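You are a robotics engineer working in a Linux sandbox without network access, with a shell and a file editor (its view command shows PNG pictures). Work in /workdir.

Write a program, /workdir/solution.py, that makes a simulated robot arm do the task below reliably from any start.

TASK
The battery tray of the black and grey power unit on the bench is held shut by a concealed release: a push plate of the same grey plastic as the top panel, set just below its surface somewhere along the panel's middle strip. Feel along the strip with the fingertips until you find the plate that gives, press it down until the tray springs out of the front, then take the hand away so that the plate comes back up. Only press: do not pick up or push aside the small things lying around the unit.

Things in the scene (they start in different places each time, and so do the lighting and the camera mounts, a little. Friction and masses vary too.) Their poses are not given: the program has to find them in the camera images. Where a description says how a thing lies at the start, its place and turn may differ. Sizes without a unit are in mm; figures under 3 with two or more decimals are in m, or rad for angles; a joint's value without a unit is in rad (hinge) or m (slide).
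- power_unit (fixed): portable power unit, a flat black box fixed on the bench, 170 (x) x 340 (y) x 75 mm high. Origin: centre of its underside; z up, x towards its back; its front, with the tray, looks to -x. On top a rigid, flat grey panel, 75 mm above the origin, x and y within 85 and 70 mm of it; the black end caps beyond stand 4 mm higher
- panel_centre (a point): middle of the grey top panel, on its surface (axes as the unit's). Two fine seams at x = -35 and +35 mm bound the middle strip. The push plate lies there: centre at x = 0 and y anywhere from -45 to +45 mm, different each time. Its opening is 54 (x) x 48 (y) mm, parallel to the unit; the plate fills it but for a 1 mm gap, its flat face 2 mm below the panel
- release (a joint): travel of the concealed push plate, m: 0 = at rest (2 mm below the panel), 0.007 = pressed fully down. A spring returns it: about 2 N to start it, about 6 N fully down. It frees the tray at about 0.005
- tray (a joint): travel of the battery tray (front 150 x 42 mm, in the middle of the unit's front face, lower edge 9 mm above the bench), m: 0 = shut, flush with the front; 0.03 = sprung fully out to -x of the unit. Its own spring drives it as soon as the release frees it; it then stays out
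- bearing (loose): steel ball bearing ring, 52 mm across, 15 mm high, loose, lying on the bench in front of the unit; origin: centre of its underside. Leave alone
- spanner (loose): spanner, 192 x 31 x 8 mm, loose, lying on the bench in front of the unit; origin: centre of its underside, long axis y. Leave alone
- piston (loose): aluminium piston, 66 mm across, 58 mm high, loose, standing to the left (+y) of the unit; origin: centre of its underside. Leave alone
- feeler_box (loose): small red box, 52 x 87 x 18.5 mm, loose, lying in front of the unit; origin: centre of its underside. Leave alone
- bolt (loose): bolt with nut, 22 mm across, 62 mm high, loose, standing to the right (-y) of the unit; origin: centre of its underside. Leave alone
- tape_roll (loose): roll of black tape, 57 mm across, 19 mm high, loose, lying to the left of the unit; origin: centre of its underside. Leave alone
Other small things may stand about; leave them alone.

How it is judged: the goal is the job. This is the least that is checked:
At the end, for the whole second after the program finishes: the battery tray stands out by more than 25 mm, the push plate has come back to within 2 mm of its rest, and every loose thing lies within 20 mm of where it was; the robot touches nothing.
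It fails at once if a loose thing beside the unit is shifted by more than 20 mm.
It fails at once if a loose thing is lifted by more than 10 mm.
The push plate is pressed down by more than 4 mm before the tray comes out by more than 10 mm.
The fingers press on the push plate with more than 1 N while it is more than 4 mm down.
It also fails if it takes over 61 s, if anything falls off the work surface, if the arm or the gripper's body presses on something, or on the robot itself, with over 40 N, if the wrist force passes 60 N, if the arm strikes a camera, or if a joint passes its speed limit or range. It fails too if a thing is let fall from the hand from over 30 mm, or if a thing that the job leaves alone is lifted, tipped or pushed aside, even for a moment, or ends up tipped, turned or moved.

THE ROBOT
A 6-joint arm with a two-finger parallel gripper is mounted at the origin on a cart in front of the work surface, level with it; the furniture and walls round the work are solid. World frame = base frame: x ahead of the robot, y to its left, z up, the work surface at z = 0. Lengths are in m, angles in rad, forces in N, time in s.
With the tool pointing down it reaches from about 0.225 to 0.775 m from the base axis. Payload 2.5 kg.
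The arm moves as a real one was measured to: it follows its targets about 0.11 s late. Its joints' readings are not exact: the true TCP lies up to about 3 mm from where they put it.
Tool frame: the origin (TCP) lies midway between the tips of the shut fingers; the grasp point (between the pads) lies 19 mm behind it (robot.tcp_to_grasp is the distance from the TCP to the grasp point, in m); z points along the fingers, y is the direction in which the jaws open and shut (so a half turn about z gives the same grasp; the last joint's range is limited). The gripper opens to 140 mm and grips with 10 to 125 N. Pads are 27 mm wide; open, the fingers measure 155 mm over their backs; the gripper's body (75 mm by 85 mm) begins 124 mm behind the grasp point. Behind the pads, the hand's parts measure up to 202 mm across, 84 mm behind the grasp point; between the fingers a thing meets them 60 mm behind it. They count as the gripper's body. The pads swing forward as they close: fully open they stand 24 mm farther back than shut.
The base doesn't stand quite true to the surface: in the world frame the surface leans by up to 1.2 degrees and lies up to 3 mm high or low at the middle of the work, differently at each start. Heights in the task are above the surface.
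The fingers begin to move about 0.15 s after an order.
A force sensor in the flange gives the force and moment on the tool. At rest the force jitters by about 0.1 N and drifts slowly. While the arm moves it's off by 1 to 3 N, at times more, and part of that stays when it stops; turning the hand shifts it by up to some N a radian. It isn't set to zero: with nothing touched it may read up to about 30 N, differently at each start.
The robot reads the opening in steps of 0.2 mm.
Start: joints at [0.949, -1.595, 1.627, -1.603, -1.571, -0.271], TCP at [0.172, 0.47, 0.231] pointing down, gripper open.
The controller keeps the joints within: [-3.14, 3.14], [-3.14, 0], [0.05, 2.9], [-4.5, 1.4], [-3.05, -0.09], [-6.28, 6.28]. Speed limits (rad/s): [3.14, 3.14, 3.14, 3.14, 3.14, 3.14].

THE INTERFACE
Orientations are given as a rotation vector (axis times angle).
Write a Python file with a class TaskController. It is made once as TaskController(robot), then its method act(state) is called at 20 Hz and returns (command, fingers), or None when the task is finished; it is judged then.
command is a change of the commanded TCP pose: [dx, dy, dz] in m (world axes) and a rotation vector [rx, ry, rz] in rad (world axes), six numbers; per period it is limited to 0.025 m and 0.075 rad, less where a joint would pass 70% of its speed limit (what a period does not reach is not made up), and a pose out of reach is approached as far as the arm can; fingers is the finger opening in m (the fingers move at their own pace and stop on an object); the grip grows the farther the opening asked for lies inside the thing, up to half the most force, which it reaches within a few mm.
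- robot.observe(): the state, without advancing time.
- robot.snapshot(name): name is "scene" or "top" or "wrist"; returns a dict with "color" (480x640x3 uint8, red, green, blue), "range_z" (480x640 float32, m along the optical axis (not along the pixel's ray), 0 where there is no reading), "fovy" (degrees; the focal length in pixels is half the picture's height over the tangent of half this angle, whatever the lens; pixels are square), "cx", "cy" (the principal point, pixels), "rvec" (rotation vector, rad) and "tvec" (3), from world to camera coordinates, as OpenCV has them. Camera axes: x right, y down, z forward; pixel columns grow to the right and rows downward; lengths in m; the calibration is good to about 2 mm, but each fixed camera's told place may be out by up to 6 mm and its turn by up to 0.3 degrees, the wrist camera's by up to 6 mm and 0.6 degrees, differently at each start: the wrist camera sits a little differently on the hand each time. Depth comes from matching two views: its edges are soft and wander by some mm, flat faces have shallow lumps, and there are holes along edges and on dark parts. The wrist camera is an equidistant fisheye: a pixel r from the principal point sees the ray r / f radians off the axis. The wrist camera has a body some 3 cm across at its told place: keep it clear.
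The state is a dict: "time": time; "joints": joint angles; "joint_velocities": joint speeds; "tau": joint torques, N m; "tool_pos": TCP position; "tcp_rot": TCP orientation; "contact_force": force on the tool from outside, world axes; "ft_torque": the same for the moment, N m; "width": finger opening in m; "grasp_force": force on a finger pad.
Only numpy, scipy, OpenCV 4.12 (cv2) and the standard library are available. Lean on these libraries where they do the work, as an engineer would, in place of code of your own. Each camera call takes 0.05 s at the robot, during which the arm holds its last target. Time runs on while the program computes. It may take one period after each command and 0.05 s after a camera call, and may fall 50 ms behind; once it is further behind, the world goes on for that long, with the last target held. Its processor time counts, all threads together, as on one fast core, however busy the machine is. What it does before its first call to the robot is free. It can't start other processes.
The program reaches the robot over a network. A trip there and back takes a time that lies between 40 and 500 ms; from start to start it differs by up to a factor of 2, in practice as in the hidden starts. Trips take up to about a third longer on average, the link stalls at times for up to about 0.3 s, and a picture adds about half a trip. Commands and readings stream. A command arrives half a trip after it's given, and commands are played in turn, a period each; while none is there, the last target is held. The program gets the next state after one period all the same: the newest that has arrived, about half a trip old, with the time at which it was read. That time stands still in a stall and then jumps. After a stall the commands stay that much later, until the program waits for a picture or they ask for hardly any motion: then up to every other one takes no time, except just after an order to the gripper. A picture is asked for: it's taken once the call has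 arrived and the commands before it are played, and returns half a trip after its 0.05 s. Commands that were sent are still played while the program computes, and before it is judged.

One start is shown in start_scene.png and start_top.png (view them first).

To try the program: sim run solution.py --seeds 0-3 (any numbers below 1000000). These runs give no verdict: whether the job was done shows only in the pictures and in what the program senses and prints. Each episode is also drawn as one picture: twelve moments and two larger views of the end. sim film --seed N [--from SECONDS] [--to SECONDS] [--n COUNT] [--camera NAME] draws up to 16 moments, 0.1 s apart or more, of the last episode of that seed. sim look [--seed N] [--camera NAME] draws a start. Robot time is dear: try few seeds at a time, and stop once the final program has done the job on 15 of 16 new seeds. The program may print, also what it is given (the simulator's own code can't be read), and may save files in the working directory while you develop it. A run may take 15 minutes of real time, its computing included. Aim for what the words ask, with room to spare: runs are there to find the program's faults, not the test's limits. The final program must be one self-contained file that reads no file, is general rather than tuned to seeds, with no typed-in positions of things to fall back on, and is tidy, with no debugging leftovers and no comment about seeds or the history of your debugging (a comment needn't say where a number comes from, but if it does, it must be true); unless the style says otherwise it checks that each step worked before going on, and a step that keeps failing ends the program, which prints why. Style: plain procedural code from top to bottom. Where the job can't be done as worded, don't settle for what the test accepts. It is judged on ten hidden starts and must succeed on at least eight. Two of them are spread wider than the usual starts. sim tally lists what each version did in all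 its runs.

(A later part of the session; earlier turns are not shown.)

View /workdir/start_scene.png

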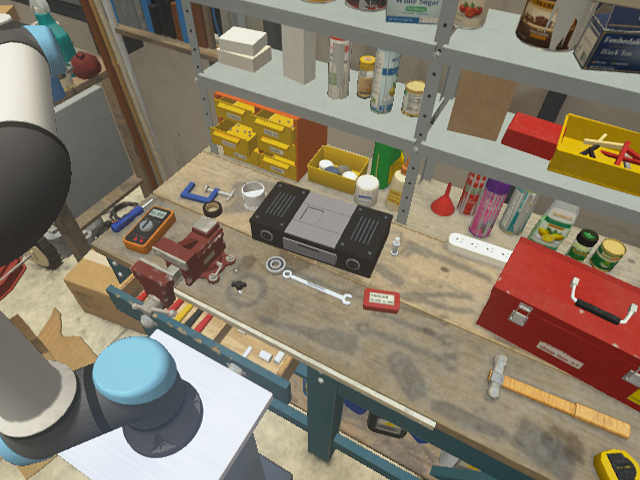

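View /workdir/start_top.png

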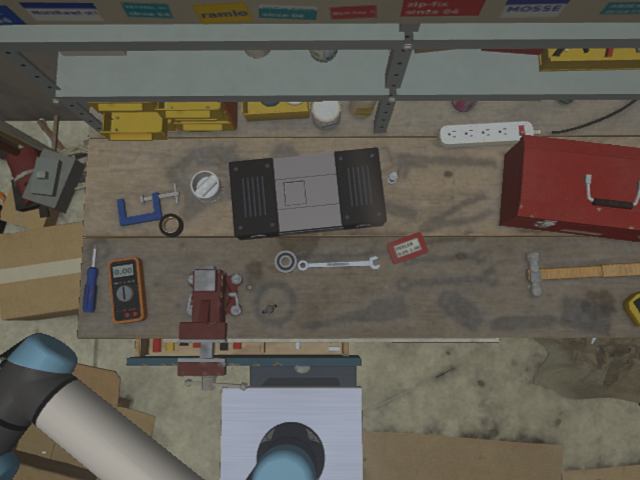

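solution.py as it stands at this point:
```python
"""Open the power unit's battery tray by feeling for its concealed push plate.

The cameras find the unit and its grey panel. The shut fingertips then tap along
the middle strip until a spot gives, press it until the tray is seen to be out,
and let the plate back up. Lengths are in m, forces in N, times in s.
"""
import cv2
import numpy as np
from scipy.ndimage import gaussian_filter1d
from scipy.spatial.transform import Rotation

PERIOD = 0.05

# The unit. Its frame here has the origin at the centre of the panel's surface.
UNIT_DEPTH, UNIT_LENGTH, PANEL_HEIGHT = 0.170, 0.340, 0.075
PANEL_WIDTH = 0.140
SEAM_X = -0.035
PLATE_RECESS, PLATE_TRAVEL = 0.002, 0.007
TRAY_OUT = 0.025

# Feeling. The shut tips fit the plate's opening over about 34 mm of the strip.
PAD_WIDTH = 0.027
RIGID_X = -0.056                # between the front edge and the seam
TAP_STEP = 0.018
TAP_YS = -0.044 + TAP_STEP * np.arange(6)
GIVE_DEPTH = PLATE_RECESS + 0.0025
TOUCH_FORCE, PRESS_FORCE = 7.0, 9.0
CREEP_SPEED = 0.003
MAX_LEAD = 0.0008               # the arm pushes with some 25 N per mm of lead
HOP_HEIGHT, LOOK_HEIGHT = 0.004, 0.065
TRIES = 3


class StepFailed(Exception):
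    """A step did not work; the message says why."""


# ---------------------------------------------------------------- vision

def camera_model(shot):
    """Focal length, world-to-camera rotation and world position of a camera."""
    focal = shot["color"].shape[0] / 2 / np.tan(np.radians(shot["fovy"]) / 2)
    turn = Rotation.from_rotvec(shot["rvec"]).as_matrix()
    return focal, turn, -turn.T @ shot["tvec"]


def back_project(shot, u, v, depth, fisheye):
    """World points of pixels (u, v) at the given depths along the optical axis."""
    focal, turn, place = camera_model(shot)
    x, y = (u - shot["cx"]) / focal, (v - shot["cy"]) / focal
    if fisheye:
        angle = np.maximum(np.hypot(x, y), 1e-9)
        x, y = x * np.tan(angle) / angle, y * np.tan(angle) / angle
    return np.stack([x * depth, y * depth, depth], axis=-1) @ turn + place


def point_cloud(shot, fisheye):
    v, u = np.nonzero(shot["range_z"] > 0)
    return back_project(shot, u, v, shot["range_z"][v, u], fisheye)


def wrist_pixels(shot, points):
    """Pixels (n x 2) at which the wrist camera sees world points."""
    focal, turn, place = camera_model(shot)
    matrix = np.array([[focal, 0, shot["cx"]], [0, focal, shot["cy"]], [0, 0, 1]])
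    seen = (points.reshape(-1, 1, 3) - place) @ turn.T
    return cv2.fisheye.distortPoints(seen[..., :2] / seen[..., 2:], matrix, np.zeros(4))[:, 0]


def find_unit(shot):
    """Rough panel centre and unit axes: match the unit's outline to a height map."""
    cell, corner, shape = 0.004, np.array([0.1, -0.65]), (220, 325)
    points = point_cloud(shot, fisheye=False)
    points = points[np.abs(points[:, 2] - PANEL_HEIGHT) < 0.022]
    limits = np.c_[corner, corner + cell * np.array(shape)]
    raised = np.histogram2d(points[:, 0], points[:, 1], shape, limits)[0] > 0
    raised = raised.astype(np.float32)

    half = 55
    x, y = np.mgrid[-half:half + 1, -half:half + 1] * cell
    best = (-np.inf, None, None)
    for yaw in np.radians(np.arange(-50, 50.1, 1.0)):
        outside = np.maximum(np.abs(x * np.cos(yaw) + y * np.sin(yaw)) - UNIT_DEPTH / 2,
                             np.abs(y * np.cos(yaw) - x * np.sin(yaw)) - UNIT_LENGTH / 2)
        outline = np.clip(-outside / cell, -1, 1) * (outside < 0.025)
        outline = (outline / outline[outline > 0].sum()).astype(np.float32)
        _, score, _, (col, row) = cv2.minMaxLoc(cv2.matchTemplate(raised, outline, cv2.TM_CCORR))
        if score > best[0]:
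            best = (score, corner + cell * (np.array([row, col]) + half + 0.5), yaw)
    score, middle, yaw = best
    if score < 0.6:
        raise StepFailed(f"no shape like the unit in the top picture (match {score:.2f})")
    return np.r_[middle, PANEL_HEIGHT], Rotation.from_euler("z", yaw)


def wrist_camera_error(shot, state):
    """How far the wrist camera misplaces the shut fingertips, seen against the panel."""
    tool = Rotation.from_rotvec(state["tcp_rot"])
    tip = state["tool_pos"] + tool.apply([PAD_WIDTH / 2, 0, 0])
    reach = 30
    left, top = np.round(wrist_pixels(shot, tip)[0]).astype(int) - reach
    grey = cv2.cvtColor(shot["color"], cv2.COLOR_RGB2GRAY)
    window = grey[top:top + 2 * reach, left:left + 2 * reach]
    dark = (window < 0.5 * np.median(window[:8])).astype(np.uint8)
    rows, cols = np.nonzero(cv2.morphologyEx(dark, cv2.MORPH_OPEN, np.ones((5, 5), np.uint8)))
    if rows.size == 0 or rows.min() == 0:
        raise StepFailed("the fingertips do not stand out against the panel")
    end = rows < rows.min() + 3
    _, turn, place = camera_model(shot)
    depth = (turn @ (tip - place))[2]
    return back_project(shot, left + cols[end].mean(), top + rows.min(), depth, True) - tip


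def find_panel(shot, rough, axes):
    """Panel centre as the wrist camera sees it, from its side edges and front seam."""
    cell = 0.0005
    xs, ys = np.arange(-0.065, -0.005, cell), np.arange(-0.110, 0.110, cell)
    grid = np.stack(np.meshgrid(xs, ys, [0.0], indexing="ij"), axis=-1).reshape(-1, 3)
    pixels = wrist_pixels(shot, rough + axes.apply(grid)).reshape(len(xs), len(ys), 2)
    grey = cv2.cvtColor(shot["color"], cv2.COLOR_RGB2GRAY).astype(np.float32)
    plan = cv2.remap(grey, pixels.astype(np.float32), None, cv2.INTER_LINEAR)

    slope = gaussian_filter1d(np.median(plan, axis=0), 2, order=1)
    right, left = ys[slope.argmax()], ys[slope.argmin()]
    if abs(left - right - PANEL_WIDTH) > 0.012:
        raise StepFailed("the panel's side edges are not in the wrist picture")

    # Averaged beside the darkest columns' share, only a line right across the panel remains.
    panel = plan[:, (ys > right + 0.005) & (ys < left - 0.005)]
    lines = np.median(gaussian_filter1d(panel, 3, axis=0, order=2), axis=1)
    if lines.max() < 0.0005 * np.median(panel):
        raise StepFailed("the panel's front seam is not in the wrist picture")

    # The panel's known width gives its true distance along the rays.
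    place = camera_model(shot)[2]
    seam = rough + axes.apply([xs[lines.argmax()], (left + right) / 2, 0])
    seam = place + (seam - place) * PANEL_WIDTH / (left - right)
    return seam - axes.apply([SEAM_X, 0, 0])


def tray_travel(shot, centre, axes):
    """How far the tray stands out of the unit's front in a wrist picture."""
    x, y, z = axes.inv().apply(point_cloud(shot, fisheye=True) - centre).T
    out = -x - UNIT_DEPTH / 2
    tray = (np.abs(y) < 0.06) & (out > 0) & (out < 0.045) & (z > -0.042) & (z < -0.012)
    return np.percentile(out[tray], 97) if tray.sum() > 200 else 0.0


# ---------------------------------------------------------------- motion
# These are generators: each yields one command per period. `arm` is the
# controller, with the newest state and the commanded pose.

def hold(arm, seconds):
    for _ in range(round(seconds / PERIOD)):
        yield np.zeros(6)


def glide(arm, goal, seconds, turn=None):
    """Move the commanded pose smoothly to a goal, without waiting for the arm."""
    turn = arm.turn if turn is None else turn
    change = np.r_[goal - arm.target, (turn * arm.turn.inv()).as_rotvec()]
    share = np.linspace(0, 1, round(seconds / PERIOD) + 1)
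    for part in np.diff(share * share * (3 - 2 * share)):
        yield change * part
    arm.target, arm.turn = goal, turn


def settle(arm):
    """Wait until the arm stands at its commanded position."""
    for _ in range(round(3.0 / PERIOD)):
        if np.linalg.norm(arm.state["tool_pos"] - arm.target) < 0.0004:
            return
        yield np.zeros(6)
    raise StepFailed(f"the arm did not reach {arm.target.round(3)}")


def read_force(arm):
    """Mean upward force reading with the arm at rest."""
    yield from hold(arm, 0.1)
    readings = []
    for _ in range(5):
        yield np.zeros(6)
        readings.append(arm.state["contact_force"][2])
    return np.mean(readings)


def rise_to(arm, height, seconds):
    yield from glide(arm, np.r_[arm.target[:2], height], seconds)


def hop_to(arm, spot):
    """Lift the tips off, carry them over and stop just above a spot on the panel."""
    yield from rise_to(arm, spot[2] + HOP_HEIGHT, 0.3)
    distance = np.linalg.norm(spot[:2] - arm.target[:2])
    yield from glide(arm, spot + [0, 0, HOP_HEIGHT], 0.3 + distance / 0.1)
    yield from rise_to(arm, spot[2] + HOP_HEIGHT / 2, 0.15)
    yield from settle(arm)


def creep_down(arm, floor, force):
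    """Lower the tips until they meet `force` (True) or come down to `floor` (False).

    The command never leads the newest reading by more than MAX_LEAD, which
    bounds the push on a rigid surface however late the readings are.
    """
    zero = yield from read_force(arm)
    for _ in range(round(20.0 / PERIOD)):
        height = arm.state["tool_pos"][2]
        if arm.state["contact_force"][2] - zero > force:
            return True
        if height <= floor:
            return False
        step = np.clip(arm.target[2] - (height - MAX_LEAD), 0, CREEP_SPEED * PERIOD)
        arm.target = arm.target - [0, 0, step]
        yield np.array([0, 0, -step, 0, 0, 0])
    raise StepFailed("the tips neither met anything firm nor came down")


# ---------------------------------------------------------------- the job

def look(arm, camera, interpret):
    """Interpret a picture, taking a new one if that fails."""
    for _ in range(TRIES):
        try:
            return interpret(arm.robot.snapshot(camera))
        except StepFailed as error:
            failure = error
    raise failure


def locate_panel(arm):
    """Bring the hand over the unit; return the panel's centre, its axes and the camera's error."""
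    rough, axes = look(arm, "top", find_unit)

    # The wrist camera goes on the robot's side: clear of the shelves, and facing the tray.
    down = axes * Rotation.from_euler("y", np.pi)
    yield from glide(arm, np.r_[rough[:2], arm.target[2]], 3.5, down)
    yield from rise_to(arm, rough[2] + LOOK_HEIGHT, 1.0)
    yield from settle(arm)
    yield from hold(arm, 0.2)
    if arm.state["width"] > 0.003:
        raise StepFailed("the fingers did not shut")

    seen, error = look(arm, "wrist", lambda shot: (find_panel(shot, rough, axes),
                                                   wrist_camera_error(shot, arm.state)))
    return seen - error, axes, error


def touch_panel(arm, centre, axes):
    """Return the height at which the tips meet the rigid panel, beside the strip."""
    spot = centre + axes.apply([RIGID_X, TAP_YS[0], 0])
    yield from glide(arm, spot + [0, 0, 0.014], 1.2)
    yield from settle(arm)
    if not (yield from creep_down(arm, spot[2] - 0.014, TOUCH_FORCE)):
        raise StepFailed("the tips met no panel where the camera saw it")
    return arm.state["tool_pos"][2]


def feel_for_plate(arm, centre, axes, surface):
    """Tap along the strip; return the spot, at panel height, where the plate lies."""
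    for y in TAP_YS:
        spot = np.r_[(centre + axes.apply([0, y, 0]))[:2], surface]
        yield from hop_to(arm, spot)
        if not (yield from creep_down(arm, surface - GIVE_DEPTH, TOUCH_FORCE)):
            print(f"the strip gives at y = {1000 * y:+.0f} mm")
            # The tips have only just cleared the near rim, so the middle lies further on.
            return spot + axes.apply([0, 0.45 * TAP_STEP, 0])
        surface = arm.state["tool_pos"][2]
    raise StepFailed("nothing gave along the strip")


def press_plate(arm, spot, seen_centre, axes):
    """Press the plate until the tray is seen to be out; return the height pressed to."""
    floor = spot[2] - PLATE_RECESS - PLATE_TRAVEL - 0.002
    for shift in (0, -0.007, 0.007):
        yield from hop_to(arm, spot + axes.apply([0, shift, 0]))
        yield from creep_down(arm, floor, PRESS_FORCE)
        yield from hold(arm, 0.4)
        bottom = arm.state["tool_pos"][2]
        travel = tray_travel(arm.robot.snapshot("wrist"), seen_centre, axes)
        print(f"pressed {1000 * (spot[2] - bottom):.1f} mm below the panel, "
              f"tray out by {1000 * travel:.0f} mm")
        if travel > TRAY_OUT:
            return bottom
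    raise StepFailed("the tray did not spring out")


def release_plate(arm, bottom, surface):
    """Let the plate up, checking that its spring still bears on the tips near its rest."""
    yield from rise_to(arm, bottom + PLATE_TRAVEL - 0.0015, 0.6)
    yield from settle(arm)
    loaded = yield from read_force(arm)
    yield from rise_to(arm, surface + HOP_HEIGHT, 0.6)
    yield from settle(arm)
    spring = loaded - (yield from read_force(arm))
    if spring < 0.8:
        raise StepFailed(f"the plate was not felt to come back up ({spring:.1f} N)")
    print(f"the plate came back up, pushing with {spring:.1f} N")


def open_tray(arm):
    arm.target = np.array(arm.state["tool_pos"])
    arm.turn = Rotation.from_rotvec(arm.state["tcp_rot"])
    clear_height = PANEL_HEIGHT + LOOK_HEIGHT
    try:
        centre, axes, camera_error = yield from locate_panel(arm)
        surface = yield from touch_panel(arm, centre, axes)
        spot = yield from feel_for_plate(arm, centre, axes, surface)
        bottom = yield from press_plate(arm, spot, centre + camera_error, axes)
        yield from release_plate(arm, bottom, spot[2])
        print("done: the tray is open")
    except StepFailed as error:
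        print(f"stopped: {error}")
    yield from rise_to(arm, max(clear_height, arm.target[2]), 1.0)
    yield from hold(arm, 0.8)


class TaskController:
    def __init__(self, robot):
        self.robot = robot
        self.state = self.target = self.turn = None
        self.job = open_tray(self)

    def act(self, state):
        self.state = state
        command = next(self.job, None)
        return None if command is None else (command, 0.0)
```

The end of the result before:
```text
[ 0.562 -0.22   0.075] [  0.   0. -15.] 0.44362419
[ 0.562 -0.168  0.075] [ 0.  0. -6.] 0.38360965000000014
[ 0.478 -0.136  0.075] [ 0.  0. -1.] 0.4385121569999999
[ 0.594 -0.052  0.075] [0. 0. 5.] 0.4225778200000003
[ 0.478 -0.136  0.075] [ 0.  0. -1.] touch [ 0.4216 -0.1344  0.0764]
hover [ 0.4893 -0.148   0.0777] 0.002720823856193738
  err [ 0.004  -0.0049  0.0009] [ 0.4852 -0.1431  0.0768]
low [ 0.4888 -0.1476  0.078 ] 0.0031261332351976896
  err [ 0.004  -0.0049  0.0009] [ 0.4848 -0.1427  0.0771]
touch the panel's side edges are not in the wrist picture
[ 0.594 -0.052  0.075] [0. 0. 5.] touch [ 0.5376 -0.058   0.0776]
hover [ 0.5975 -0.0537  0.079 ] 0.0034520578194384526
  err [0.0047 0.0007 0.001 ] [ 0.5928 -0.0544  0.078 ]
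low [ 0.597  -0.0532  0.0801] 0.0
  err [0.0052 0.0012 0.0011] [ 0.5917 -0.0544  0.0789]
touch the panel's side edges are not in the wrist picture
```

```bash
cd /workdir; sed -i "s|# Averaged beside the darkest.*|# The median keeps only a dark line that runs right across the panel.|" solution.py
cat > mkdbg.sh <<'E'
cat solution.py > dbg.py; cat >> dbg.py <<'F'

import pickle
_T=TaskController
class _R:
    def __init__(s,r): s.r=r; s.shots=[]
    def snapshot(s,n):
        x=s.r.snapshot(n); s.shots.append((n,x)); return x
class TaskController(_T):
    def __init__(s,r):
        super().__init__(_R(r)); s.log=[]
    def act(s,st):
        c=super().act(st)
        s.log.append([st['time'],*s.target,*st['tool_pos'],*st['contact_force']])
        if c is None:
            n='data/r%05d.pkl'%(int(abs(s.log[0][7])*1e4)%100000); print(n)
            pickle.dump((s.log,s.robot.shots),open(n,'wb'))
        return c
F
E
sh mkdbg.sh; sim run dbg.py --seeds 0-2
```

```text
seed 0: ran (42.05 s, 0.08 s of it while the program computed)
  peaks (forces smoothed over 0.04 s; joint_speed as a share of its limit): {'wrist_N': 13.29, 'joint_speed': 0.47}
  printed:
    the strip gives at y = +28 mm
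    pressed 8.8 mm below the panel, tray out by 30 mm
    the plate came back up, pushing with 2.9 N
    done: the tray is open
    data/r89523.pkl
seed 1: ran (35.35 s, 0.07 s of it while the program computed)
  peaks (forces smoothed over 0.04 s; joint_speed as a share of its limit): {'wrist_N': 15.43, 'joint_speed': 0.51}
  printed:
    the strip gives at y = -8 mm
    pressed 9.1 mm below the panel, tray out by 32 mm
    the plate came back up, pushing with 2.7 N
    done: the tray is open
    data/r26502.pkl
seed 2: ran (35.97 s, 0.09 s of it while the program computed)
  peaks (forces smoothed over 0.04 s; joint_speed as a share of its limit): {'wrist_N': 13.48, 'joint_speed': 0.5}
  printed:
    the strip gives at y = +10 mm
    pressed 8.7 mm below the panel, tray out by 32 mm
    the plate came back up, pushing with 2.6 N
    done: the tray is open
    data/r06674.pkl
seed 0 drawn, picture: /workdir/pics/film_9_0.png
seed 1 drawn, picture: /workdir/pics/film_9_1.png
seed 2 drawn, picture: /workdir/pics/film_9_2.png
3 run
```

View /workdir/pics/film_9_0.png

```bash
cd /workdir; cat > an3.py <<'E'
import pickle,sys,numpy as np,cv2,solution as S
np.set_printoptions(suppress=True,linewidth=200,precision=2)
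log,shots=pickle.load(open('data/r89523.pkl','rb'));L=np.array(log)
for r in L[90::5]:print(np.r_[r[0],r[4:7]*1e3,(r[6]-r[3])*1e3,r[7:10]-L[110,7:10]])
cv2.imwrite('a.png',np.hstack([pickle.load(open(f'data/{n}.pkl','rb'))[1][-1][1]['color'][...,::-1] for n in('r89523','r26502','r06674')]))
E
python3 an3.py
```

View /workdir/a.png

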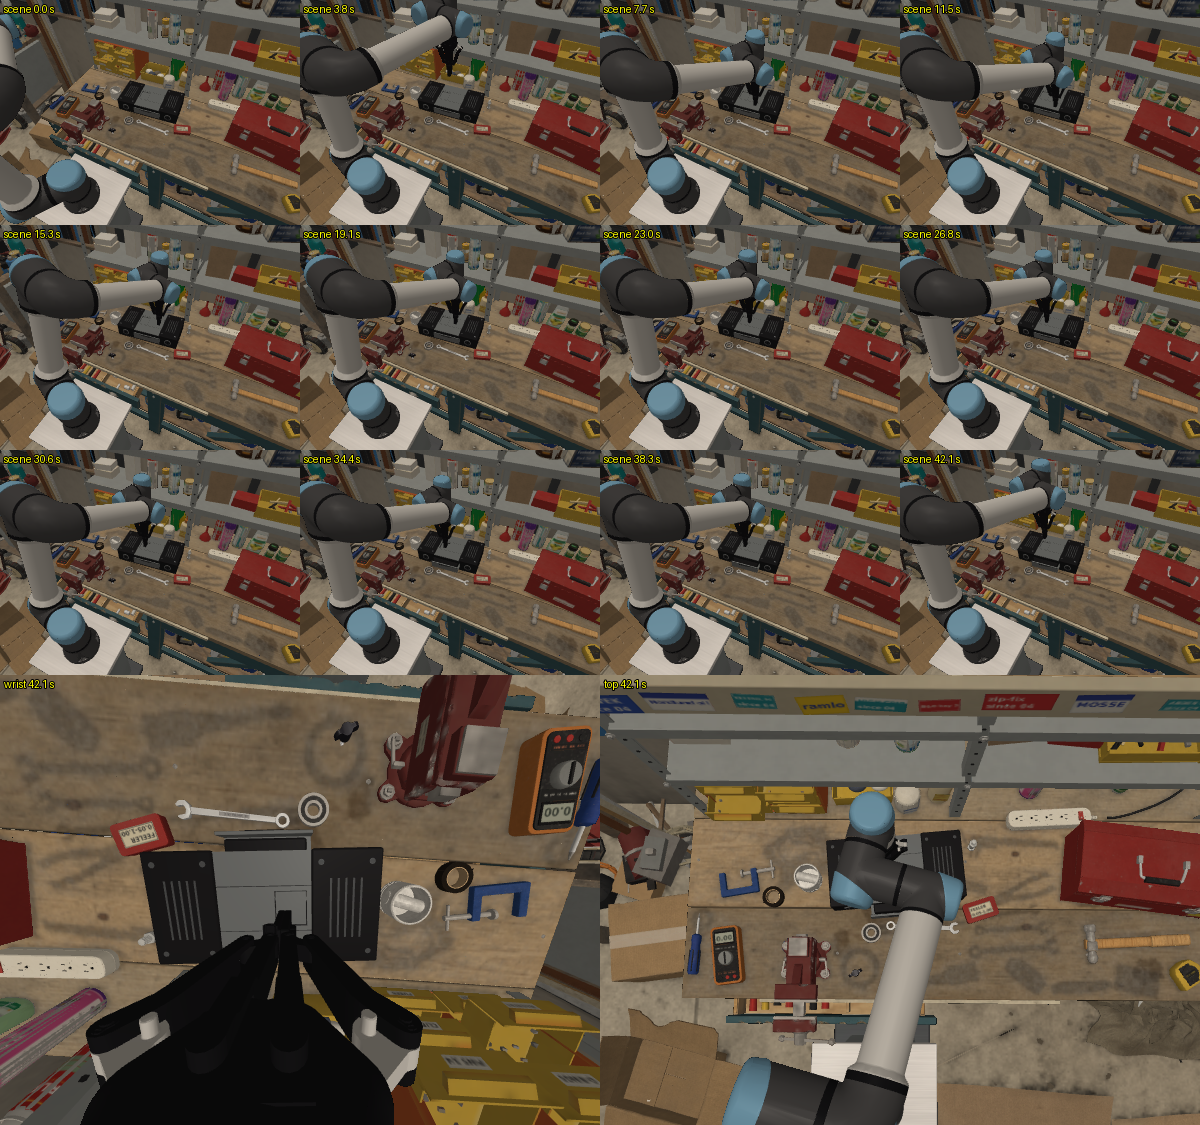

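```text
[  4.73 593.97 -51.99 154.58  14.58  -0.75  -1.15  -0.41]
[  4.98 593.89 -51.97 140.43   0.43  -1.07  -0.48  -1.17]
[  5.22 594.   -51.99 140.    -0.    -1.41  -0.49  -0.93]
[  5.68 593.58 -52.42 139.62  -0.38  -0.76  -0.2   -0.13]
[  5.93 585.7  -59.8  132.83  -7.17   0.     0.     0.  ]
[  6.19 570.04 -74.47 119.36 -20.64  -1.3   -1.14  -0.62]
[  6.43 554.08 -89.34 105.64 -34.36  -1.99  -0.69  -1.24]
[   6.68  542.11 -100.47   95.37    2.45   -0.41   -0.73   -0.63]
[   6.94  539.29 -103.13   92.96    0.04   -1.35   -0.24   -0.93]
[   7.18  539.27 -103.14   92.93    0.15   -1.56   -0.18   -0.87]
[   7.42  539.28 -103.13   92.8     0.78   -1.49   -0.22   -1.05]
[   7.69  539.27 -103.14   92.03    0.75   -0.96   -0.04   -0.85]
[   7.94  539.28 -103.14   91.27    0.75   -1.09   -0.09   -0.74]
[   8.19  539.28 -103.15   90.53    0.75   -1.01   -0.14   -0.55]
[   8.43  539.28 -103.13   89.8     0.78   -1.4    -0.66   -0.61]
[   8.69  539.27 -103.13   89.03    0.75   -1.32   -0.48   -0.59]
[   8.93  539.28 -103.14   88.3     0.77   -1.64   -0.48   -0.74]
[   9.19  539.27 -103.14   87.53    0.75   -1.4    -0.88   -0.59]
[   9.43  539.28 -103.14   86.81    0.78   -1.18   -0.67   -0.51]
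[   9.69  539.28 -103.14   86.12    0.76   -1.14   -0.55   -0.65]
[   9.94  539.27 -103.14   85.46    0.78   -1.25   -0.63   -0.71]
[  10.18  539.28 -103.14   84.8     0.8    -1.24   -0.63   -0.69]
[  10.43  539.27 -103.13   84.11    0.8    -1.14   -0.85   -0.59]
[  10.69  539.27 -103.14   83.41    0.8    -1.13   -0.67   -0.22]
[  10.93  539.27 -103.13   82.72    0.8    -1.14   -0.84   -0.69]
[  11.19  539.27 -103.13   82.01    0.78   -1.52   -0.48   -0.7 ]
[  11.43  539.27 -103.13   81.35    0.79   -1.37   -0.44   -0.88]
[  11.69  539.28 -103.14   80.67    0.78   -1.61   -0.7    -0.5 ]
[  11.94  539.27 -103.14   79.99    0.78   -1.06   -0.37   -0.78]
[  12.18  539.27 -103.14   79.32    0.8    -1.16   -0.52   -0.75]
[  12.44  539.28 -103.13   78.62    0.78   -1.55   -0.18   -0.63]
[  12.68  539.28 -103.13   77.96    0.8    -1.23   -0.52   -0.86]
[  12.93  539.28 -103.14   77.3     0.8    -2.22   -0.07    1.79]
[  13.18  539.33 -103.17   77.18    0.71   -6.67    1.5    11.59]
[  13.44  539.26 -103.13   79.29   -1.95   -1.73   -0.02   -0.67]
[  13.69  542.73 -102.84   81.24   -0.     -1.72   -0.21   -0.85]
[  13.94  561.64 -101.22   81.32    0.07   -2.68   -0.72   -0.92]
[ 14.19 584.46 -99.21  81.25   0.01  -1.43  -0.69  -0.91]
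[ 14.43 594.72 -98.3   80.94   1.7   -1.26  -0.85  -1.22]
[ 14.68 595.05 -98.25  79.25   0.01  -1.55  -0.63  -0.95]
[ 14.93 595.06 -98.25  79.25   0.15  -1.43  -0.76  -0.94]
[ 15.18 595.06 -98.25  79.17   0.8   -1.56  -0.54  -0.83]
[ 15.44 595.06 -98.26  78.46   0.8   -1.5   -0.8   -0.77]
[ 15.69 595.06 -98.25  77.78   0.79  -1.35  -0.89  -1.07]
[ 15.93 595.07 -98.25  77.18   0.8   -2.35  -0.14   2.23]
[ 16.19 595.12 -98.27  77.08   0.75  -6.1    1.03   9.88]
[ 16.4  595.04 -98.24  77.53  -3.58  -1.82  -0.92  -1.15]
[ 16.69 595.   -97.17  81.07  -0.03  -1.81  -0.47  -1.15]
[ 16.93 594.05 -86.72  81.1   -0.01  -0.5   -1.36  -1.13]
[ 17.19 593.55 -80.41  80.28   1.18  -1.15  -0.83  -0.69]
[ 17.43 593.49 -80.32  79.11   0.    -1.23  -0.91  -0.97]
[ 17.69 593.49 -80.32  79.12   0.31  -1.19  -0.83  -0.98]
[ 17.93 593.48 -80.33  78.82   0.76  -1.21  -0.65  -0.6 ]
[ 18.18 593.48 -80.32  78.08   0.78  -1.14  -0.98  -0.96]
[ 18.44 593.51 -80.33  77.38   0.8   -2.48  -0.39   2.46]
[ 18.69 593.55 -80.33  77.3    0.73  -6.26   0.4    9.68]
[ 18.93 593.48 -80.32  79.86  -1.47  -0.85  -0.59  -1.28]
[ 19.18 593.15 -76.5   81.32  -0.01  -1.95  -1.15  -0.41]
[ 19.44 592.12 -64.59  81.34   0.01  -1.46  -0.07  -1.24]
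[ 19.69 591.89 -62.38  79.56   0.23  -1.1   -0.63  -0.89]
[ 19.93 591.93 -62.38  79.34   0.01  -1.23  -0.3   -0.83]
[ 20.19 591.92 -62.4   79.33   0.6   -1.02  -0.56  -0.4 ]
[ 20.43 591.92 -62.39  78.77   0.79  -1.02  -0.72  -0.58]
[ 20.68 591.92 -62.39  78.01   0.78  -0.83  -0.8   -0.66]
[ 20.93 591.95 -62.39  77.54   0.8   -4.1    0.08   5.91]
[ 21.18 591.97 -62.39  77.53   0.79  -4.95   0.53   6.99]
[ 21.43 591.96 -62.4   80.85  -0.67  -1.26  -0.49  -0.72]
[ 21.68 591.38 -56.3   81.52  -0.01  -1.12  -0.19  -1.19]
[ 21.93 590.46 -45.58  81.54   2.01  -1.16  -0.37   0.13]
[ 22.19 590.32 -44.45  79.61   0.09  -1.2   -0.51  -0.93]
[ 22.43 590.36 -44.46  79.54   0.01  -1.13  -0.48  -0.61]
[ 22.69 590.35 -44.47  79.47   0.69  -1.39  -0.66  -0.68]
[ 22.93 590.35 -44.45  78.81   0.78  -1.41  -0.16  -0.75]
[ 23.19 590.35 -44.47  78.03   0.75  -1.45  -0.73  -0.62]
[ 23.44 590.4  -44.46  77.71   0.76  -5.73   0.61   8.36]
[ 23.68 590.34 -44.46  77.88   0.93  -2.03  -0.52  -0.51]
[ 23.94 590.39 -44.28  81.54  -0.18  -0.7   -0.57  -0.76]
[ 24.06 590.16 -42.17  81.69  -0.03  -1.41  -0.83  -1.74]
[ 24.44 589.27 -32.11  81.71   2.    -1.61  -1.8   -0.66]
[ 24.69 588.85 -26.67  81.1    1.39  -1.6   -0.28  -0.67]
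[ 24.93 588.78 -26.53  79.72   0.01  -1.56  -0.33  -0.78]
[ 25.19 588.78 -26.52  79.71   0.3   -1.43  -0.39  -0.79]
[ 25.43 588.79 -26.53  79.46   0.8   -1.41  -0.44  -0.64]
[ 25.68 588.78 -26.53  78.72   0.8   -1.63  -0.42  -0.8 ]
[ 25.94 588.79 -26.52  77.96   0.77  -1.31  -0.68  -0.63]
[ 26.18 588.78 -26.53  77.24   0.8   -1.34  -0.6   -0.54]
[ 26.44 588.78 -26.54  76.47   0.77  -1.32  -0.81  -0.55]
[ 26.69 588.85 -26.54  75.92   0.8   -2.94  -0.25   3.65]
[ 26.92 588.87 -26.55  75.49   0.8   -3.14  -0.47   3.91]
[ 27.18 588.88 -26.56  75.17   0.78  -3.2   -0.49   4.22]
[ 27.43 588.89 -26.54  74.87   0.8   -2.89  -0.45   4.  ]
[ 27.69 588.89 -26.54  74.39   0.8   -2.94  -0.34   3.89]
[ 27.93 588.9  -26.55  73.98   0.8   -3.55  -0.45   4.53]
[ 28.19 588.9  -26.54  73.56   0.8   -3.58  -0.34   4.7 ]
[ 28.42 588.91 -26.54  73.21   0.74  -3.76   0.01   5.26]
[ 28.69 588.91 -26.54  72.97   0.51  -3.56  -0.22   5.17]
[ 28.93 588.7  -26.5   75.57  -6.15  -0.96  -0.38  -1.09]
[ 29.18 588.78 -25.8   81.63  -0.08  -1.44  -1.22  -1.11]
[ 29.43 588.18 -19.74  81.71   2.    -1.37  -0.71  -0.49]
[ 29.69 588.04 -18.44  79.86   0.15  -1.21  -0.76  -1.33]
[ 29.93 588.08 -18.46  79.72   0.01  -1.13  -0.59  -0.92]
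[ 30.15 588.07 -18.46  79.72   0.61  -1.3   -0.8   -0.92]
[ 30.44 588.07 -18.46  79.41   0.8   -1.04  -0.7   -0.78]
[ 30.68 588.07 -18.46  78.76   0.75  -1.28  -0.7   -0.68]
[ 30.93 588.06 -18.46  78.     0.75  -1.17  -0.69  -0.59]
[ 31.19 588.07 -18.45  77.23   0.73  -1.1   -0.66  -0.71]
[ 31.44 588.07 -18.46  76.48   0.73  -1.11  -0.7   -0.49]
[ 31.69 588.07 -18.46  75.73   0.73  -1.28  -0.36  -0.75]
[ 31.82 588.08 -18.46  75.37   0.8   -0.9   -0.57  -0.45]
[ 32.17 588.09 -18.46  74.76   0.79  -1.26  -0.63  -0.43]
[ 32.43 588.16 -18.46  74.42   0.8   -2.9   -0.25   4.23]
[ 32.68 588.19 -18.48  74.01   0.8   -3.22  -0.36   5.  ]
[ 32.94 588.19 -18.47  73.6    0.8   -3.46  -0.14   4.93]
[ 33.19 588.2  -18.46  73.21   0.8   -3.04  -0.08   5.4 ]
[ 33.43 588.2  -18.45  72.85   0.8   -3.2   -0.18   5.45]
[ 33.68 588.21 -18.46  72.49   0.8   -3.44   0.     5.58]
[ 33.94 588.25 -18.45  72.03   0.8   -2.33  -0.01   3.66]
[ 34.19 588.26 -18.44  71.6    0.8   -2.33  -0.09   3.95]
[ 34.44 588.26 -18.43  71.17   0.8   -2.29  -0.18   4.1 ]
[ 34.68 588.27 -18.44  70.79   0.8   -2.34  -0.22   4.61]
[ 34.94 588.26 -18.44  70.4    0.8   -2.43   0.     4.5 ]
[ 35.19 588.28 -18.43  70.05   0.8   -2.44   0.07   4.76]
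[ 35.43 588.28 -18.43  69.7    0.8   -2.49  -0.09   5.09]
[ 35.68 588.28 -18.44  69.36   0.8   -2.83  -0.12   5.  ]
[ 35.94 588.28 -18.43  69.02   0.8   -3.14  -0.11   5.87]
[ 36.18 588.35 -18.44  68.93   0.74  -4.4    0.17   9.41]
[ 36.43 588.36 -18.46  68.92   0.74  -4.39   0.37   9.83]
[ 36.9  588.35 -18.45  68.98   0.79  -4.06   0.2    8.47]
[ 37.15 588.23 -18.44  70.96   2.77  -2.91  -0.17   4.26]
[ 37.39 588.2  -18.45  74.06  -0.38  -2.08  -0.84   1.99]
[ 37.64 588.23 -18.46  74.67   0.23  -1.4   -0.66   1.7 ]
[ 37.89 588.22 -18.46  74.68   0.25  -1.27  -0.51   1.82]
[ 38.15 588.12 -18.46  76.51   2.08  -1.4   -0.82  -1.14]
[ 38.4  588.09 -18.45  80.51  -1.2   -1.24  -1.01  -0.6 ]
[ 38.64 588.08 -18.47  81.7   -0.01  -1.11  -0.5   -1.17]
[ 38.9  588.08 -18.46  81.72   0.01  -1.02  -0.58  -0.95]
[ 39.14 587.98 -18.44  83.47   1.76  -1.36  -0.13  -1.57]
[ 39.39 588.04 -18.45  97.65  15.94  -1.37  -0.54  -0.76]
[ 39.64 588.11 -18.47 118.72  37.01  -0.35   0.44  -1.13]
[ 39.89 588.16 -18.48 135.79  -4.21  -1.1   -0.95  -0.43]
[ 40.14 588.12 -18.47 140.    -0.    -1.16  -0.66  -1.25]
[ 40.4  588.08 -18.46 140.01   0.01  -1.06  -0.56  -1.35]
[ 40.65 588.08 -18.45 140.01   0.01  -1.3   -0.54  -1.17]
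```

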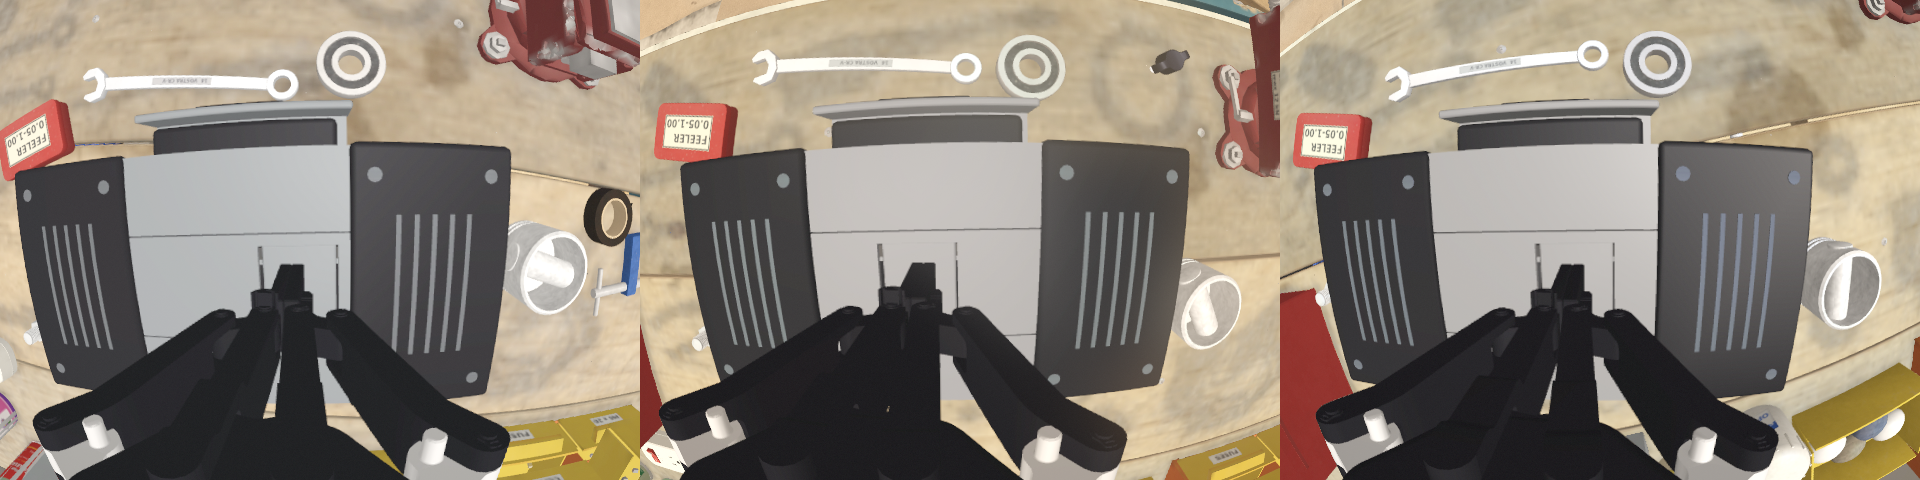

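```bash
cd /workdir; cat > an3.py <<'E'
import pickle,sys,numpy as np
np.set_printoptions(suppress=True,linewidth=200,precision=2)
for n in ('r89523','r26502','r06674'):
    log,shots=pickle.load(open(f'data/{n}.pkl','rb'));L=np.array(log)
    i=L[:,6].argmin();b=L[i,6];z=L[-5:,9].mean();print(n)
    for r in L[i-100:i+3:2]:print(np.r_[r[0],7-(r[6]-b)*1e3,(r[6]-r[3])*1e3,r[9]-z])
E
python3 an3.py; sim film --seed 0 --from 33.2 --to 35.5 --n 16 --camera wrist
```

```text
r89523
[31.44 -0.56  0.73  0.8 ]
[31.54 -0.25  0.72  0.92]
[31.63  0.01  0.77  0.63]
[31.73  0.31  0.76  0.96]
[31.82  0.55  0.8   0.84]
[31.82  0.55  0.8   0.84]
[32.04  1.05  0.45  0.5 ]
[32.14  1.11  0.69  0.89]
[32.24  1.28  0.8   1.2 ]
[32.34  1.38  0.8   3.12]
[32.43  1.5   0.8   5.51]
[32.53  1.68  0.8   5.66]
[32.64  1.86  0.8   6.22]
[32.73  1.98  0.8   6.02]
[32.83  2.17  0.8   6.14]
[32.94  2.33  0.8   6.22]
[33.04  2.47  0.8   6.35]
[33.13  2.64  0.8   6.11]
[33.23  2.79  0.8   6.7 ]
[33.33  2.93  0.8   6.47]
[33.43  3.08  0.8   6.74]
[33.53  3.22  0.8   6.76]
[33.63  3.36  0.8   6.52]
[33.73  3.49  0.8   4.15]
[33.83  3.85  0.74  3.78]
[33.94  3.89  0.8   4.94]
[34.03  4.07  0.8   5.23]
[34.13  4.28  0.8   5.11]
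[34.23  4.39  0.8   5.2 ]
[34.33  4.59  0.8   5.15]
[34.44  4.75  0.8   5.39]
[34.54  4.91  0.8   5.93]
[34.63  5.06  0.8   5.72]
[34.73  5.21  0.8   5.86]
[34.83  5.36  0.8   6.18]
[34.94  5.52  0.8   5.78]
[35.03  5.66  0.8   5.87]
[35.13  5.81  0.8   6.04]
[35.24  5.96  0.8   6.38]
[35.34  6.1   0.8   6.51]
[35.43  6.23  0.8   6.38]
[35.53  6.36  0.8   6.43]
[35.64  6.51  0.8   6.56]
[35.74  6.64  0.8   6.19]
[35.83  6.77  0.8   6.58]
[35.94  6.9   0.8   7.16]
[36.03  6.94  0.8   8.77]
[36.13  6.97  0.77 10.29]
[36.23  7.    0.74 10.95]
[36.33  7.    0.74 11.16]
[36.43  7.    0.74 11.11]
[36.75  6.99  0.74 11.17]
r26502
[24.49 -3.45  0.76  0.21]
[24.58 -3.18  0.79  0.16]
[24.68 -2.92  0.8   0.48]
[24.79 -2.62  0.79  0.33]
[24.89 -2.31  0.79  0.41]
[24.98 -2.07  0.8   0.16]
[25.09 -1.76  0.79  0.59]
[25.19 -1.46  0.76  0.42]
[25.29 -1.19  0.77  0.63]
[25.38 -0.94  0.8   0.48]
[25.48 -0.66  0.8   0.33]
[25.59 -0.34  0.77  0.48]
[25.69 -0.06  0.79  0.36]
[25.79  0.21  0.78  0.17]
[25.88  0.48  0.8   0.29]
[25.99  0.78  0.8   0.59]
[26.07  1.02  0.8   0.56]
[26.19  1.35  0.77  0.38]
[26.28  1.52  0.8   3.51]
[26.39  1.68  0.8   5.81]
[26.48  1.88  0.8   5.58]
[26.58  2.06  0.8   5.86]
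[26.69  2.27  0.8   6.26]
[26.79  2.46  0.8   5.91]
[26.88  2.62  0.8   6.14]
[26.98  2.8   0.8   6.21]
[27.09  3.01  0.8   6.35]
[27.18  3.16  0.8   5.97]
[27.28  3.35  0.8   6.22]
[27.39  3.62  0.76  1.14]
[27.48  3.82  0.8   4.15]
[27.57  3.93  0.8   4.55]
[27.68  4.19  0.8   4.92]
[27.78  4.37  0.8   4.9 ]
[27.88  4.54  0.8   5.04]
[27.99  4.77  0.8   5.14]
[28.08  4.92  0.8   5.29]
[28.18  5.11  0.8   5.33]
[28.28  5.3   0.8   5.48]
[28.35  5.41  0.8   5.5 ]
[28.48  5.66  0.8   5.75]
[28.58  5.83  0.8   5.56]
[28.69  6.    0.8   5.85]
[28.79  6.19  0.8   6.05]
[28.88  6.35  0.8   6.1 ]
[28.99  6.54  0.8   6.07]
[29.08  6.7   0.8   6.28]
[29.19  6.87  0.8   7.47]
[29.29  6.93  0.76 10.09]
[29.39  6.97  0.73 12.55]
[29.49  7.    0.7  13.56]
[29.58  6.99  0.7  13.8 ]
r06674
[25.41 -2.6   0.69  0.37]
[25.51 -2.29  0.68  0.76]
[25.6  -2.02  0.71  0.75]
[25.71 -1.68  0.67  0.8 ]
[25.8  -1.41  0.7   0.74]
[25.9  -1.12  0.71  0.53]
[26.   -0.81  0.7   0.64]
[26.1  -0.53  0.71  0.82]
[26.21 -0.19  0.68  0.86]
[26.3   0.08  0.71  0.7 ]
[26.41  0.41  0.68  0.7 ]
[26.5   0.67  0.71  0.4 ]
[26.61  1.01  0.68  0.51]
[26.7   1.29  0.7   0.78]
[26.8   1.43  0.8   3.97]
[26.9   1.57  0.8   5.81]
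[27.01  1.78  0.8   5.84]
[27.1   1.94  0.8   5.86]
[27.21  2.15  0.8   5.85]
[27.3   2.31  0.8   6.19]
[27.4   2.48  0.8   6.06]
[27.51  2.66  0.8   6.02]
[27.6   2.82  0.8   6.18]
[27.7   2.99  0.8   6.46]
[27.81  3.16  0.8   6.25]
[27.9   3.3   0.8   6.46]
[28.01  3.47  0.8   6.42]
[28.1   3.83  0.74  3.79]
[28.2   3.9   0.8   4.92]
[28.3   4.12  0.8   5.04]
[28.36  4.25  0.8   4.96]
[28.5   4.49  0.8   5.32]
[28.61  4.68  0.8   5.25]
[28.7   4.85  0.8   5.59]
[28.8   5.05  0.8   5.62]
[28.91  5.23  0.8   5.91]
[29.    5.4   0.8   5.79]
[29.1   5.57  0.8   5.96]
[29.2   5.73  0.8   6.29]
[29.3   5.91  0.8   6.08]
[29.41  6.08  0.8   6.19]
[29.51  6.25  0.8   6.39]
[29.6   6.39  0.8   6.59]
[29.7   6.55  0.8   6.43]
[29.81  6.71  0.8   6.66]
[29.91  6.86  0.8   6.5 ]
[30.01  6.95  0.8   8.84]
[30.1   6.98  0.77 10.11]
[30.21  6.99  0.76 10.82]
[30.31  6.99  0.75 10.97]
[30.41  7.    0.75 11.09]
[30.66  6.99  0.75 11.04]
picture: /workdir/pics/part_0_0.png
```

View /workdir/pics/part_0_0.png

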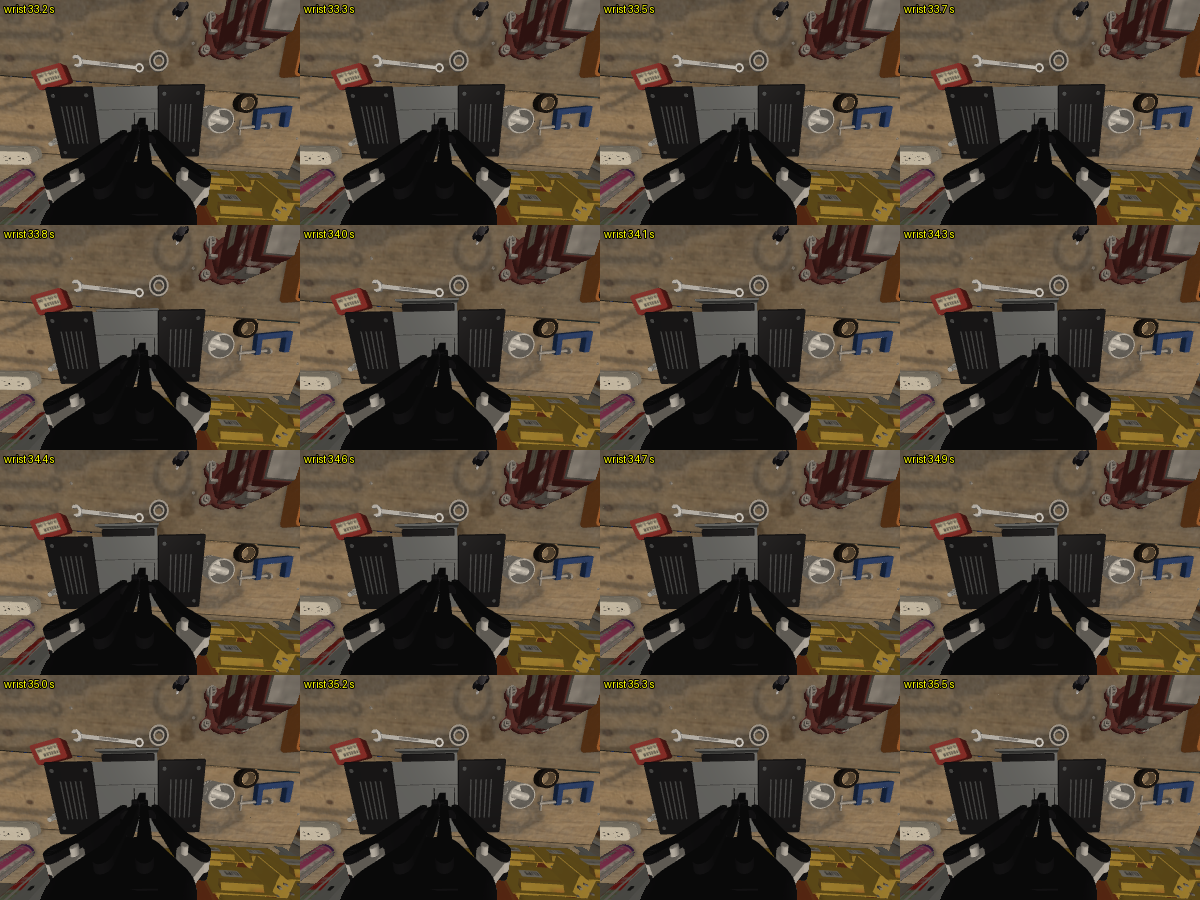

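```bash
cd /workdir; python3 - <<'E'
s=open('solution.py').read()
def rep(a,b):
    global s
    assert s.count(a)==1,a
    s=s.replace(a,b)
def between(a,b,new):
    global s
    i=s.index(a);j=s.index(b);s=s[:i]+new+s[j:]
between("RIGID_X =","HOP_HEIGHT, LOOK",'''RIGID_X = -0.049                # the tips clear the plate's opening wherever it lies
TAP_STEP = 0.018
TAP_YS = -0.044 + TAP_STEP * np.arange(6)
GIVE_DEPTH = PLATE_RECESS + 0.0008      # moves the plate, but well short of freeing the tray
STROKE_DEPTH = PLATE_RECESS + 0.0062    # frees the tray, but short of the plate's stop
TOUCH_FORCE, PRESS_FORCE = 9.0, 10.0
CREEP_SPEED = 0.003
FREE_LEAD = 0.0007              # the arm pushes with 10 to 27 N per mm of lead
LEAD_PER_NEWTON = 0.00006
''')
rep("< 0.0004:","< 0.0006:")
rep('''    yield from rise_to(arm, spot[2] + HOP_HEIGHT / 2, 0.15)
    yield from settle(arm)
''','''    yield from rise_to(arm, spot[2] + HOP_HEIGHT / 2, 0.15)
    yield from tare(arm)
''')
rep('''def rise_to(''','''def tare(arm):
    """Come to rest in free air and take the force reading there as zero."""
    yield from settle(arm)
    arm.zero = yield from read_force(arm)


def rise_to(''')
between("    The command never leads",'    raise StepFailed("the tips neither','''    The command leads the newest reading by only a little, which bounds the
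    push on a rigid surface however late the readings are.
    """
    for _ in range(round(20.0 / PERIOD)):
        height = arm.state["tool_pos"][2]
        load = arm.state["contact_force"][2] - arm.zero
        if load > force:
            return True
        if height <= floor:
            return False
        lead = FREE_LEAD + LEAD_PER_NEWTON * max(load, 0)
        speed = CREEP_SPEED if load < 2.0 else CREEP_SPEED / 2
        step = np.clip(arm.target[2] - (height - lead), 0, speed * PERIOD)
        arm.target = arm.target - [0, 0, step]
        yield np.array([0, 0, -step, 0, 0, 0])
''')
rep('''[0, 0, 0.014], 1.2)
    yield from settle(arm)''','''[0, 0, 0.012], 1.2)
    yield from tare(arm)''')
rep("spot[2] - 0.014","spot[2] - 0.012")
between("def feel_for_plate","def release_plate",'''def gives(arm, spot):
    """Tap a spot given at panel height; tell whether it gives under the tips."""
    yield from hop_to(arm, spot)
    return not (yield from creep_down(arm, spot[2] - GIVE_DEPTH, TOUCH_FORCE))


def feel_for_plate(arm, centre, axes, surface):
    """Tap along the strip; return the first spot that gives, at panel height."""
    for y in TAP_YS:
        spot = np.r_[(centre + axes.apply([0, y, 0]))[:2], surface]
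        if (yield from gives(arm, spot)):
            print(f"the strip gives at y = {1000 * y:+.0f} mm")
            return spot
        surface = arm.state["tool_pos"][2]
    raise StepFailed("nothing gave along the strip")


def press_plate(arm, found, seen_centre, axes):
    """Press the plate until the tray is seen to be out; return the height pressed to."""
    # The first spot to give lies near the plate's rim, so its middle is further on.
    middle = found + axes.apply([0, 0.45 * TAP_STEP, 0])
    surface = found[2]
    for spot in (middle, found):
        if not (yield from gives(arm, spot)):
            continue
        # One brisk stroke takes the latch cleanly past its release; then feel for the stop.
        yield from move_z(arm, surface - STROKE_DEPTH, PERIOD)
        yield from hold(arm, 0.6)
        yield from creep_down(arm, surface - PLATE_RECESS - PLATE_TRAVEL - 0.002, PRESS_FORCE)
        yield from hold(arm, 0.4)
        bottom = arm.state["tool_pos"][2]
        travel = tray_travel(arm.robot.snapshot("wrist"), seen_centre, axes)
        print(f"pressed {1000 * (surface - bottom):.1f} mm below the panel, "
              f"tray out by {1000 * travel:.0f} mm")
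        if travel > TRAY_OUT:
            return bottom
    raise StepFailed("pressing the plate did not bring the tray out")


''')
s=s.replace("rise_to(","move_z(")
rep("self.turn = None","self.turn = self.zero = None")
rep("# controller, with the newest state and the commanded pose.","# controller, with the newest state, the commanded pose and the force zero.")
rep("    clear_height = PANEL_HEIGHT + LOOK_HEIGHT\n","")
rep("max(clear_height, arm","max(PANEL_HEIGHT + LOOK_HEIGHT, arm")
open('solution.py','w').write(s)
E
sh mkdbg.sh; rm data/r*; sim run dbg.py --seeds 3-6
cat > an3.py <<'E'
import pickle,sys,glob,numpy as np
np.set_printoptions(suppress=True,linewidth=200,precision=2)
for n in glob.glob('data/r*'):
    log,shots=pickle.load(open(n,'rb'));L=np.array(log)
    i=L[:,6].argmin();b=L[i,6];z=L[-5:,9].mean();print(n,L[i,4:6])
    j=np.where((np.diff(L[:,3])<-.003)&(L[1:,3]<.085))[0][-1]
    k=np.where(L[:j,6]>b+.011)[0][-1]
    print('deepest travel before',7-(L[:k,6].min()-b)*1e3)
    for r in L[j-3:j+24]:print(np.r_[r[0],7-(r[6]-b)*1e3,(r[6]-r[3])*1e3,r[9]-z])
E
python3 an3.py
```

```text
seed 3: ran (33.89 s, 0.1 s of it while the program computed)
  peaks (forces smoothed over 0.04 s; joint_speed as a share of its limit): {'wrist_N': 14.57, 'joint_speed': 0.5}
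  printed:
    the strip gives at y = -8 mm
    pressed 8.8 mm below the panel, tray out by 31 mm
    the plate came back up, pushing with 2.9 N
    done: the tray is open
    data/r81743.pkl
seed 4: ran (28.37 s, 0.09 s of it while the program computed)
  peaks (forces smoothed over 0.04 s; joint_speed as a share of its limit): {'wrist_N': 15.4, 'joint_speed': 0.46}
  printed:
    the strip gives at y = -26 mm
    pressed 9.3 mm below the panel, tray out by 32 mm
    the plate came back up, pushing with 2.9 N
    done: the tray is open
    data/r02518.pkl
seed 5: ran (26.73 s, 0.08 s of it while the program computed)
  peaks (forces smoothed over 0.04 s; joint_speed as a share of its limit): {'wrist_N': 16.24, 'joint_speed': 0.51}
  printed:
    the strip gives at y = -44 mm
    pressed 9.2 mm below the panel, tray out by 32 mm
    the plate came back up, pushing with 2.7 N
    done: the tray is open
    data/r40707.pkl
seed 6: ran (37.11 s, 0.08 s of it while the program computed)
  peaks (forces smoothed over 0.04 s; joint_speed as a share of its limit): {'wrist_N': 15.17, 'joint_speed': 0.55}
  printed:
    the strip gives at y = +10 mm
    pressed 8.7 mm below the panel, tray out by 32 mm
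    the plate came back up, pushing with 2.6 N
    done: the tray is open
    data/r91751.pkl
seed 3 drawn, picture: /workdir/pics/film_13_3.png
seed 4 drawn, picture: /workdir/pics/film_13_4.png
seed 5 drawn, picture: /workdir/pics/film_13_5.png
seed 6 drawn, picture: /workdir/pics/film_13_6.png
4 run
data/r91751.pkl [ 0.53 -0.15]
deepest travel before 1.2994956764587142
[29.43  0.92  0.8   3.34]
[29.48  0.98  0.81  4.85]
[29.52  1.02  0.84  5.15]
[29.58  1.15  0.72  5.38]
[29.63  1.26  5.21  5.17]
[29.68  1.35  5.12  4.9 ]
[29.73  1.44  5.03  5.2 ]
[29.77  1.77  4.69  6.81]
[29.82  3.55  2.92  5.77]
[29.88  5.31  1.16  4.92]
[29.93  5.87  0.59  5.8 ]
[29.98  6.05  0.41  6.09]
[30.03  6.11  0.35  5.95]
[30.08  6.12  0.34  5.99]
[30.13  6.14  0.33  5.97]
[30.18  6.13  0.33  6.18]
[30.23  6.13  0.41  6.14]
[30.27  6.14  0.48  6.3 ]
[30.33  6.13  0.56  6.25]
[30.38  6.14  0.63  5.95]
[30.43  6.14  0.7   6.26]
[30.48  6.18  0.74  6.22]
[30.52  6.23  0.76  6.45]
[30.57  6.29  0.77  6.1 ]
[30.62  6.36  0.78  5.94]
[30.68  6.44  0.78  6.35]
[30.73  6.53  0.77  6.24]
data/r40707.pkl [ 0.51 -0.19]
deepest travel before 0.935622119691109
[18.77  0.29  0.7   0.68]
[18.82  0.39  0.7   0.22]
[18.87  0.53  0.71  0.58]
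[18.93  0.63  0.62  2.65]
[18.97  0.68  5.33  3.9 ]
[19.02  0.75  5.26  5.54]
[19.07  0.88  5.13  6.21]
[19.12  2.27  3.74  5.81]
[19.17  3.96  2.05  4.12]
[19.21  4.95  1.06  4.93]
[19.27  5.49  0.51  5.69]
[19.32  5.62  0.38  5.85]
[19.37  5.66  0.35  6.09]
[19.43  5.69  0.32  5.94]
[19.48  5.68  0.33  6.01]
[19.52  5.68  0.33  5.89]
[19.57  5.69  0.4   5.88]
[19.62  5.68  0.47  5.95]
[19.68  5.68  0.55  6.04]
[19.72  5.68  0.63  5.92]
[19.77  5.7   0.69  5.94]
[19.82  5.75  0.71  6.1 ]
[19.87  5.8   0.73  6.24]
[19.93  5.9   0.71  6.  ]
[19.98  5.96  0.73  6.03]
[20.02  6.03  0.73  6.15]
[20.07  6.11  0.73  6.22]
data/r81743.pkl [ 0.56 -0.16]
deepest travel before 1.2374824402537286
[26.    0.82  0.82  3.29]
[26.06  0.88  0.83  4.27]
[26.1   0.92  0.87  5.22]
[26.16  1.02  0.77  5.67]
[26.2   1.11  5.25  5.88]
[26.26  1.23  5.13  5.7 ]
[26.3   1.31  5.05  5.7 ]
[26.36  1.81  4.54  7.  ]
[26.4   3.37  2.99  6.24]
[26.46  5.11  1.25  5.12]
[26.5   5.6   0.75  5.73]
[26.56  5.85  0.51  5.84]
[26.61  5.9   0.46  5.93]
[26.65  5.91  0.45  5.9 ]
[26.7   5.91  0.45  6.07]
[26.76  5.92  0.44  5.91]
[26.8   5.92  0.52  6.08]
[26.85  5.9   0.61  5.85]
[26.9   5.91  0.67  5.96]
[26.95  5.92  0.74  5.95]
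[27.    5.92  0.82  6.02]
[27.06  5.96  0.85  5.9 ]
[27.1   5.99  0.89  5.97]
[27.16  6.08  0.88  5.99]
[27.2   6.15  0.88  5.87]
[27.26  6.23  0.88  5.9 ]
[27.3   6.28  0.9   6.02]
data/r02518.pkl [ 0.53 -0.07]
deepest travel before 0.7482916291530133
[20.32  0.22  0.7   0.72]
[20.38  0.37  0.69  0.57]
[20.43  0.52  0.7   0.61]
[20.48  0.64  0.57  1.91]
[20.53  0.71  5.22  3.17]
[20.58  0.76  5.16  4.63]
[20.62  0.82  5.1   5.9 ]
[20.68  1.91  4.02  7.54]
[20.73  3.92  2.01  4.72]
[20.78  5.01  0.91  5.14]
[20.82  5.38  0.55  5.86]
[20.88  5.54  0.39  6.13]
[20.93  5.6   0.32  6.06]
[20.98  5.61  0.31  6.31]
[21.03  5.62  0.31  6.29]
[21.07  5.61  0.32  5.89]
[21.13  5.61  0.39  6.3 ]
[21.18  5.61  0.47  6.27]
[21.23  5.62  0.54  6.26]
[21.28  5.61  0.62  6.01]
[21.33  5.62  0.68  6.08]
[21.38  5.67  0.71  6.32]
[21.43  5.73  0.73  6.14]
[21.48  5.8   0.73  6.35]
[21.53  5.88  0.72  6.25]
[21.58  5.96  0.72  6.42]
[21.63  6.03  0.73  6.46]
```

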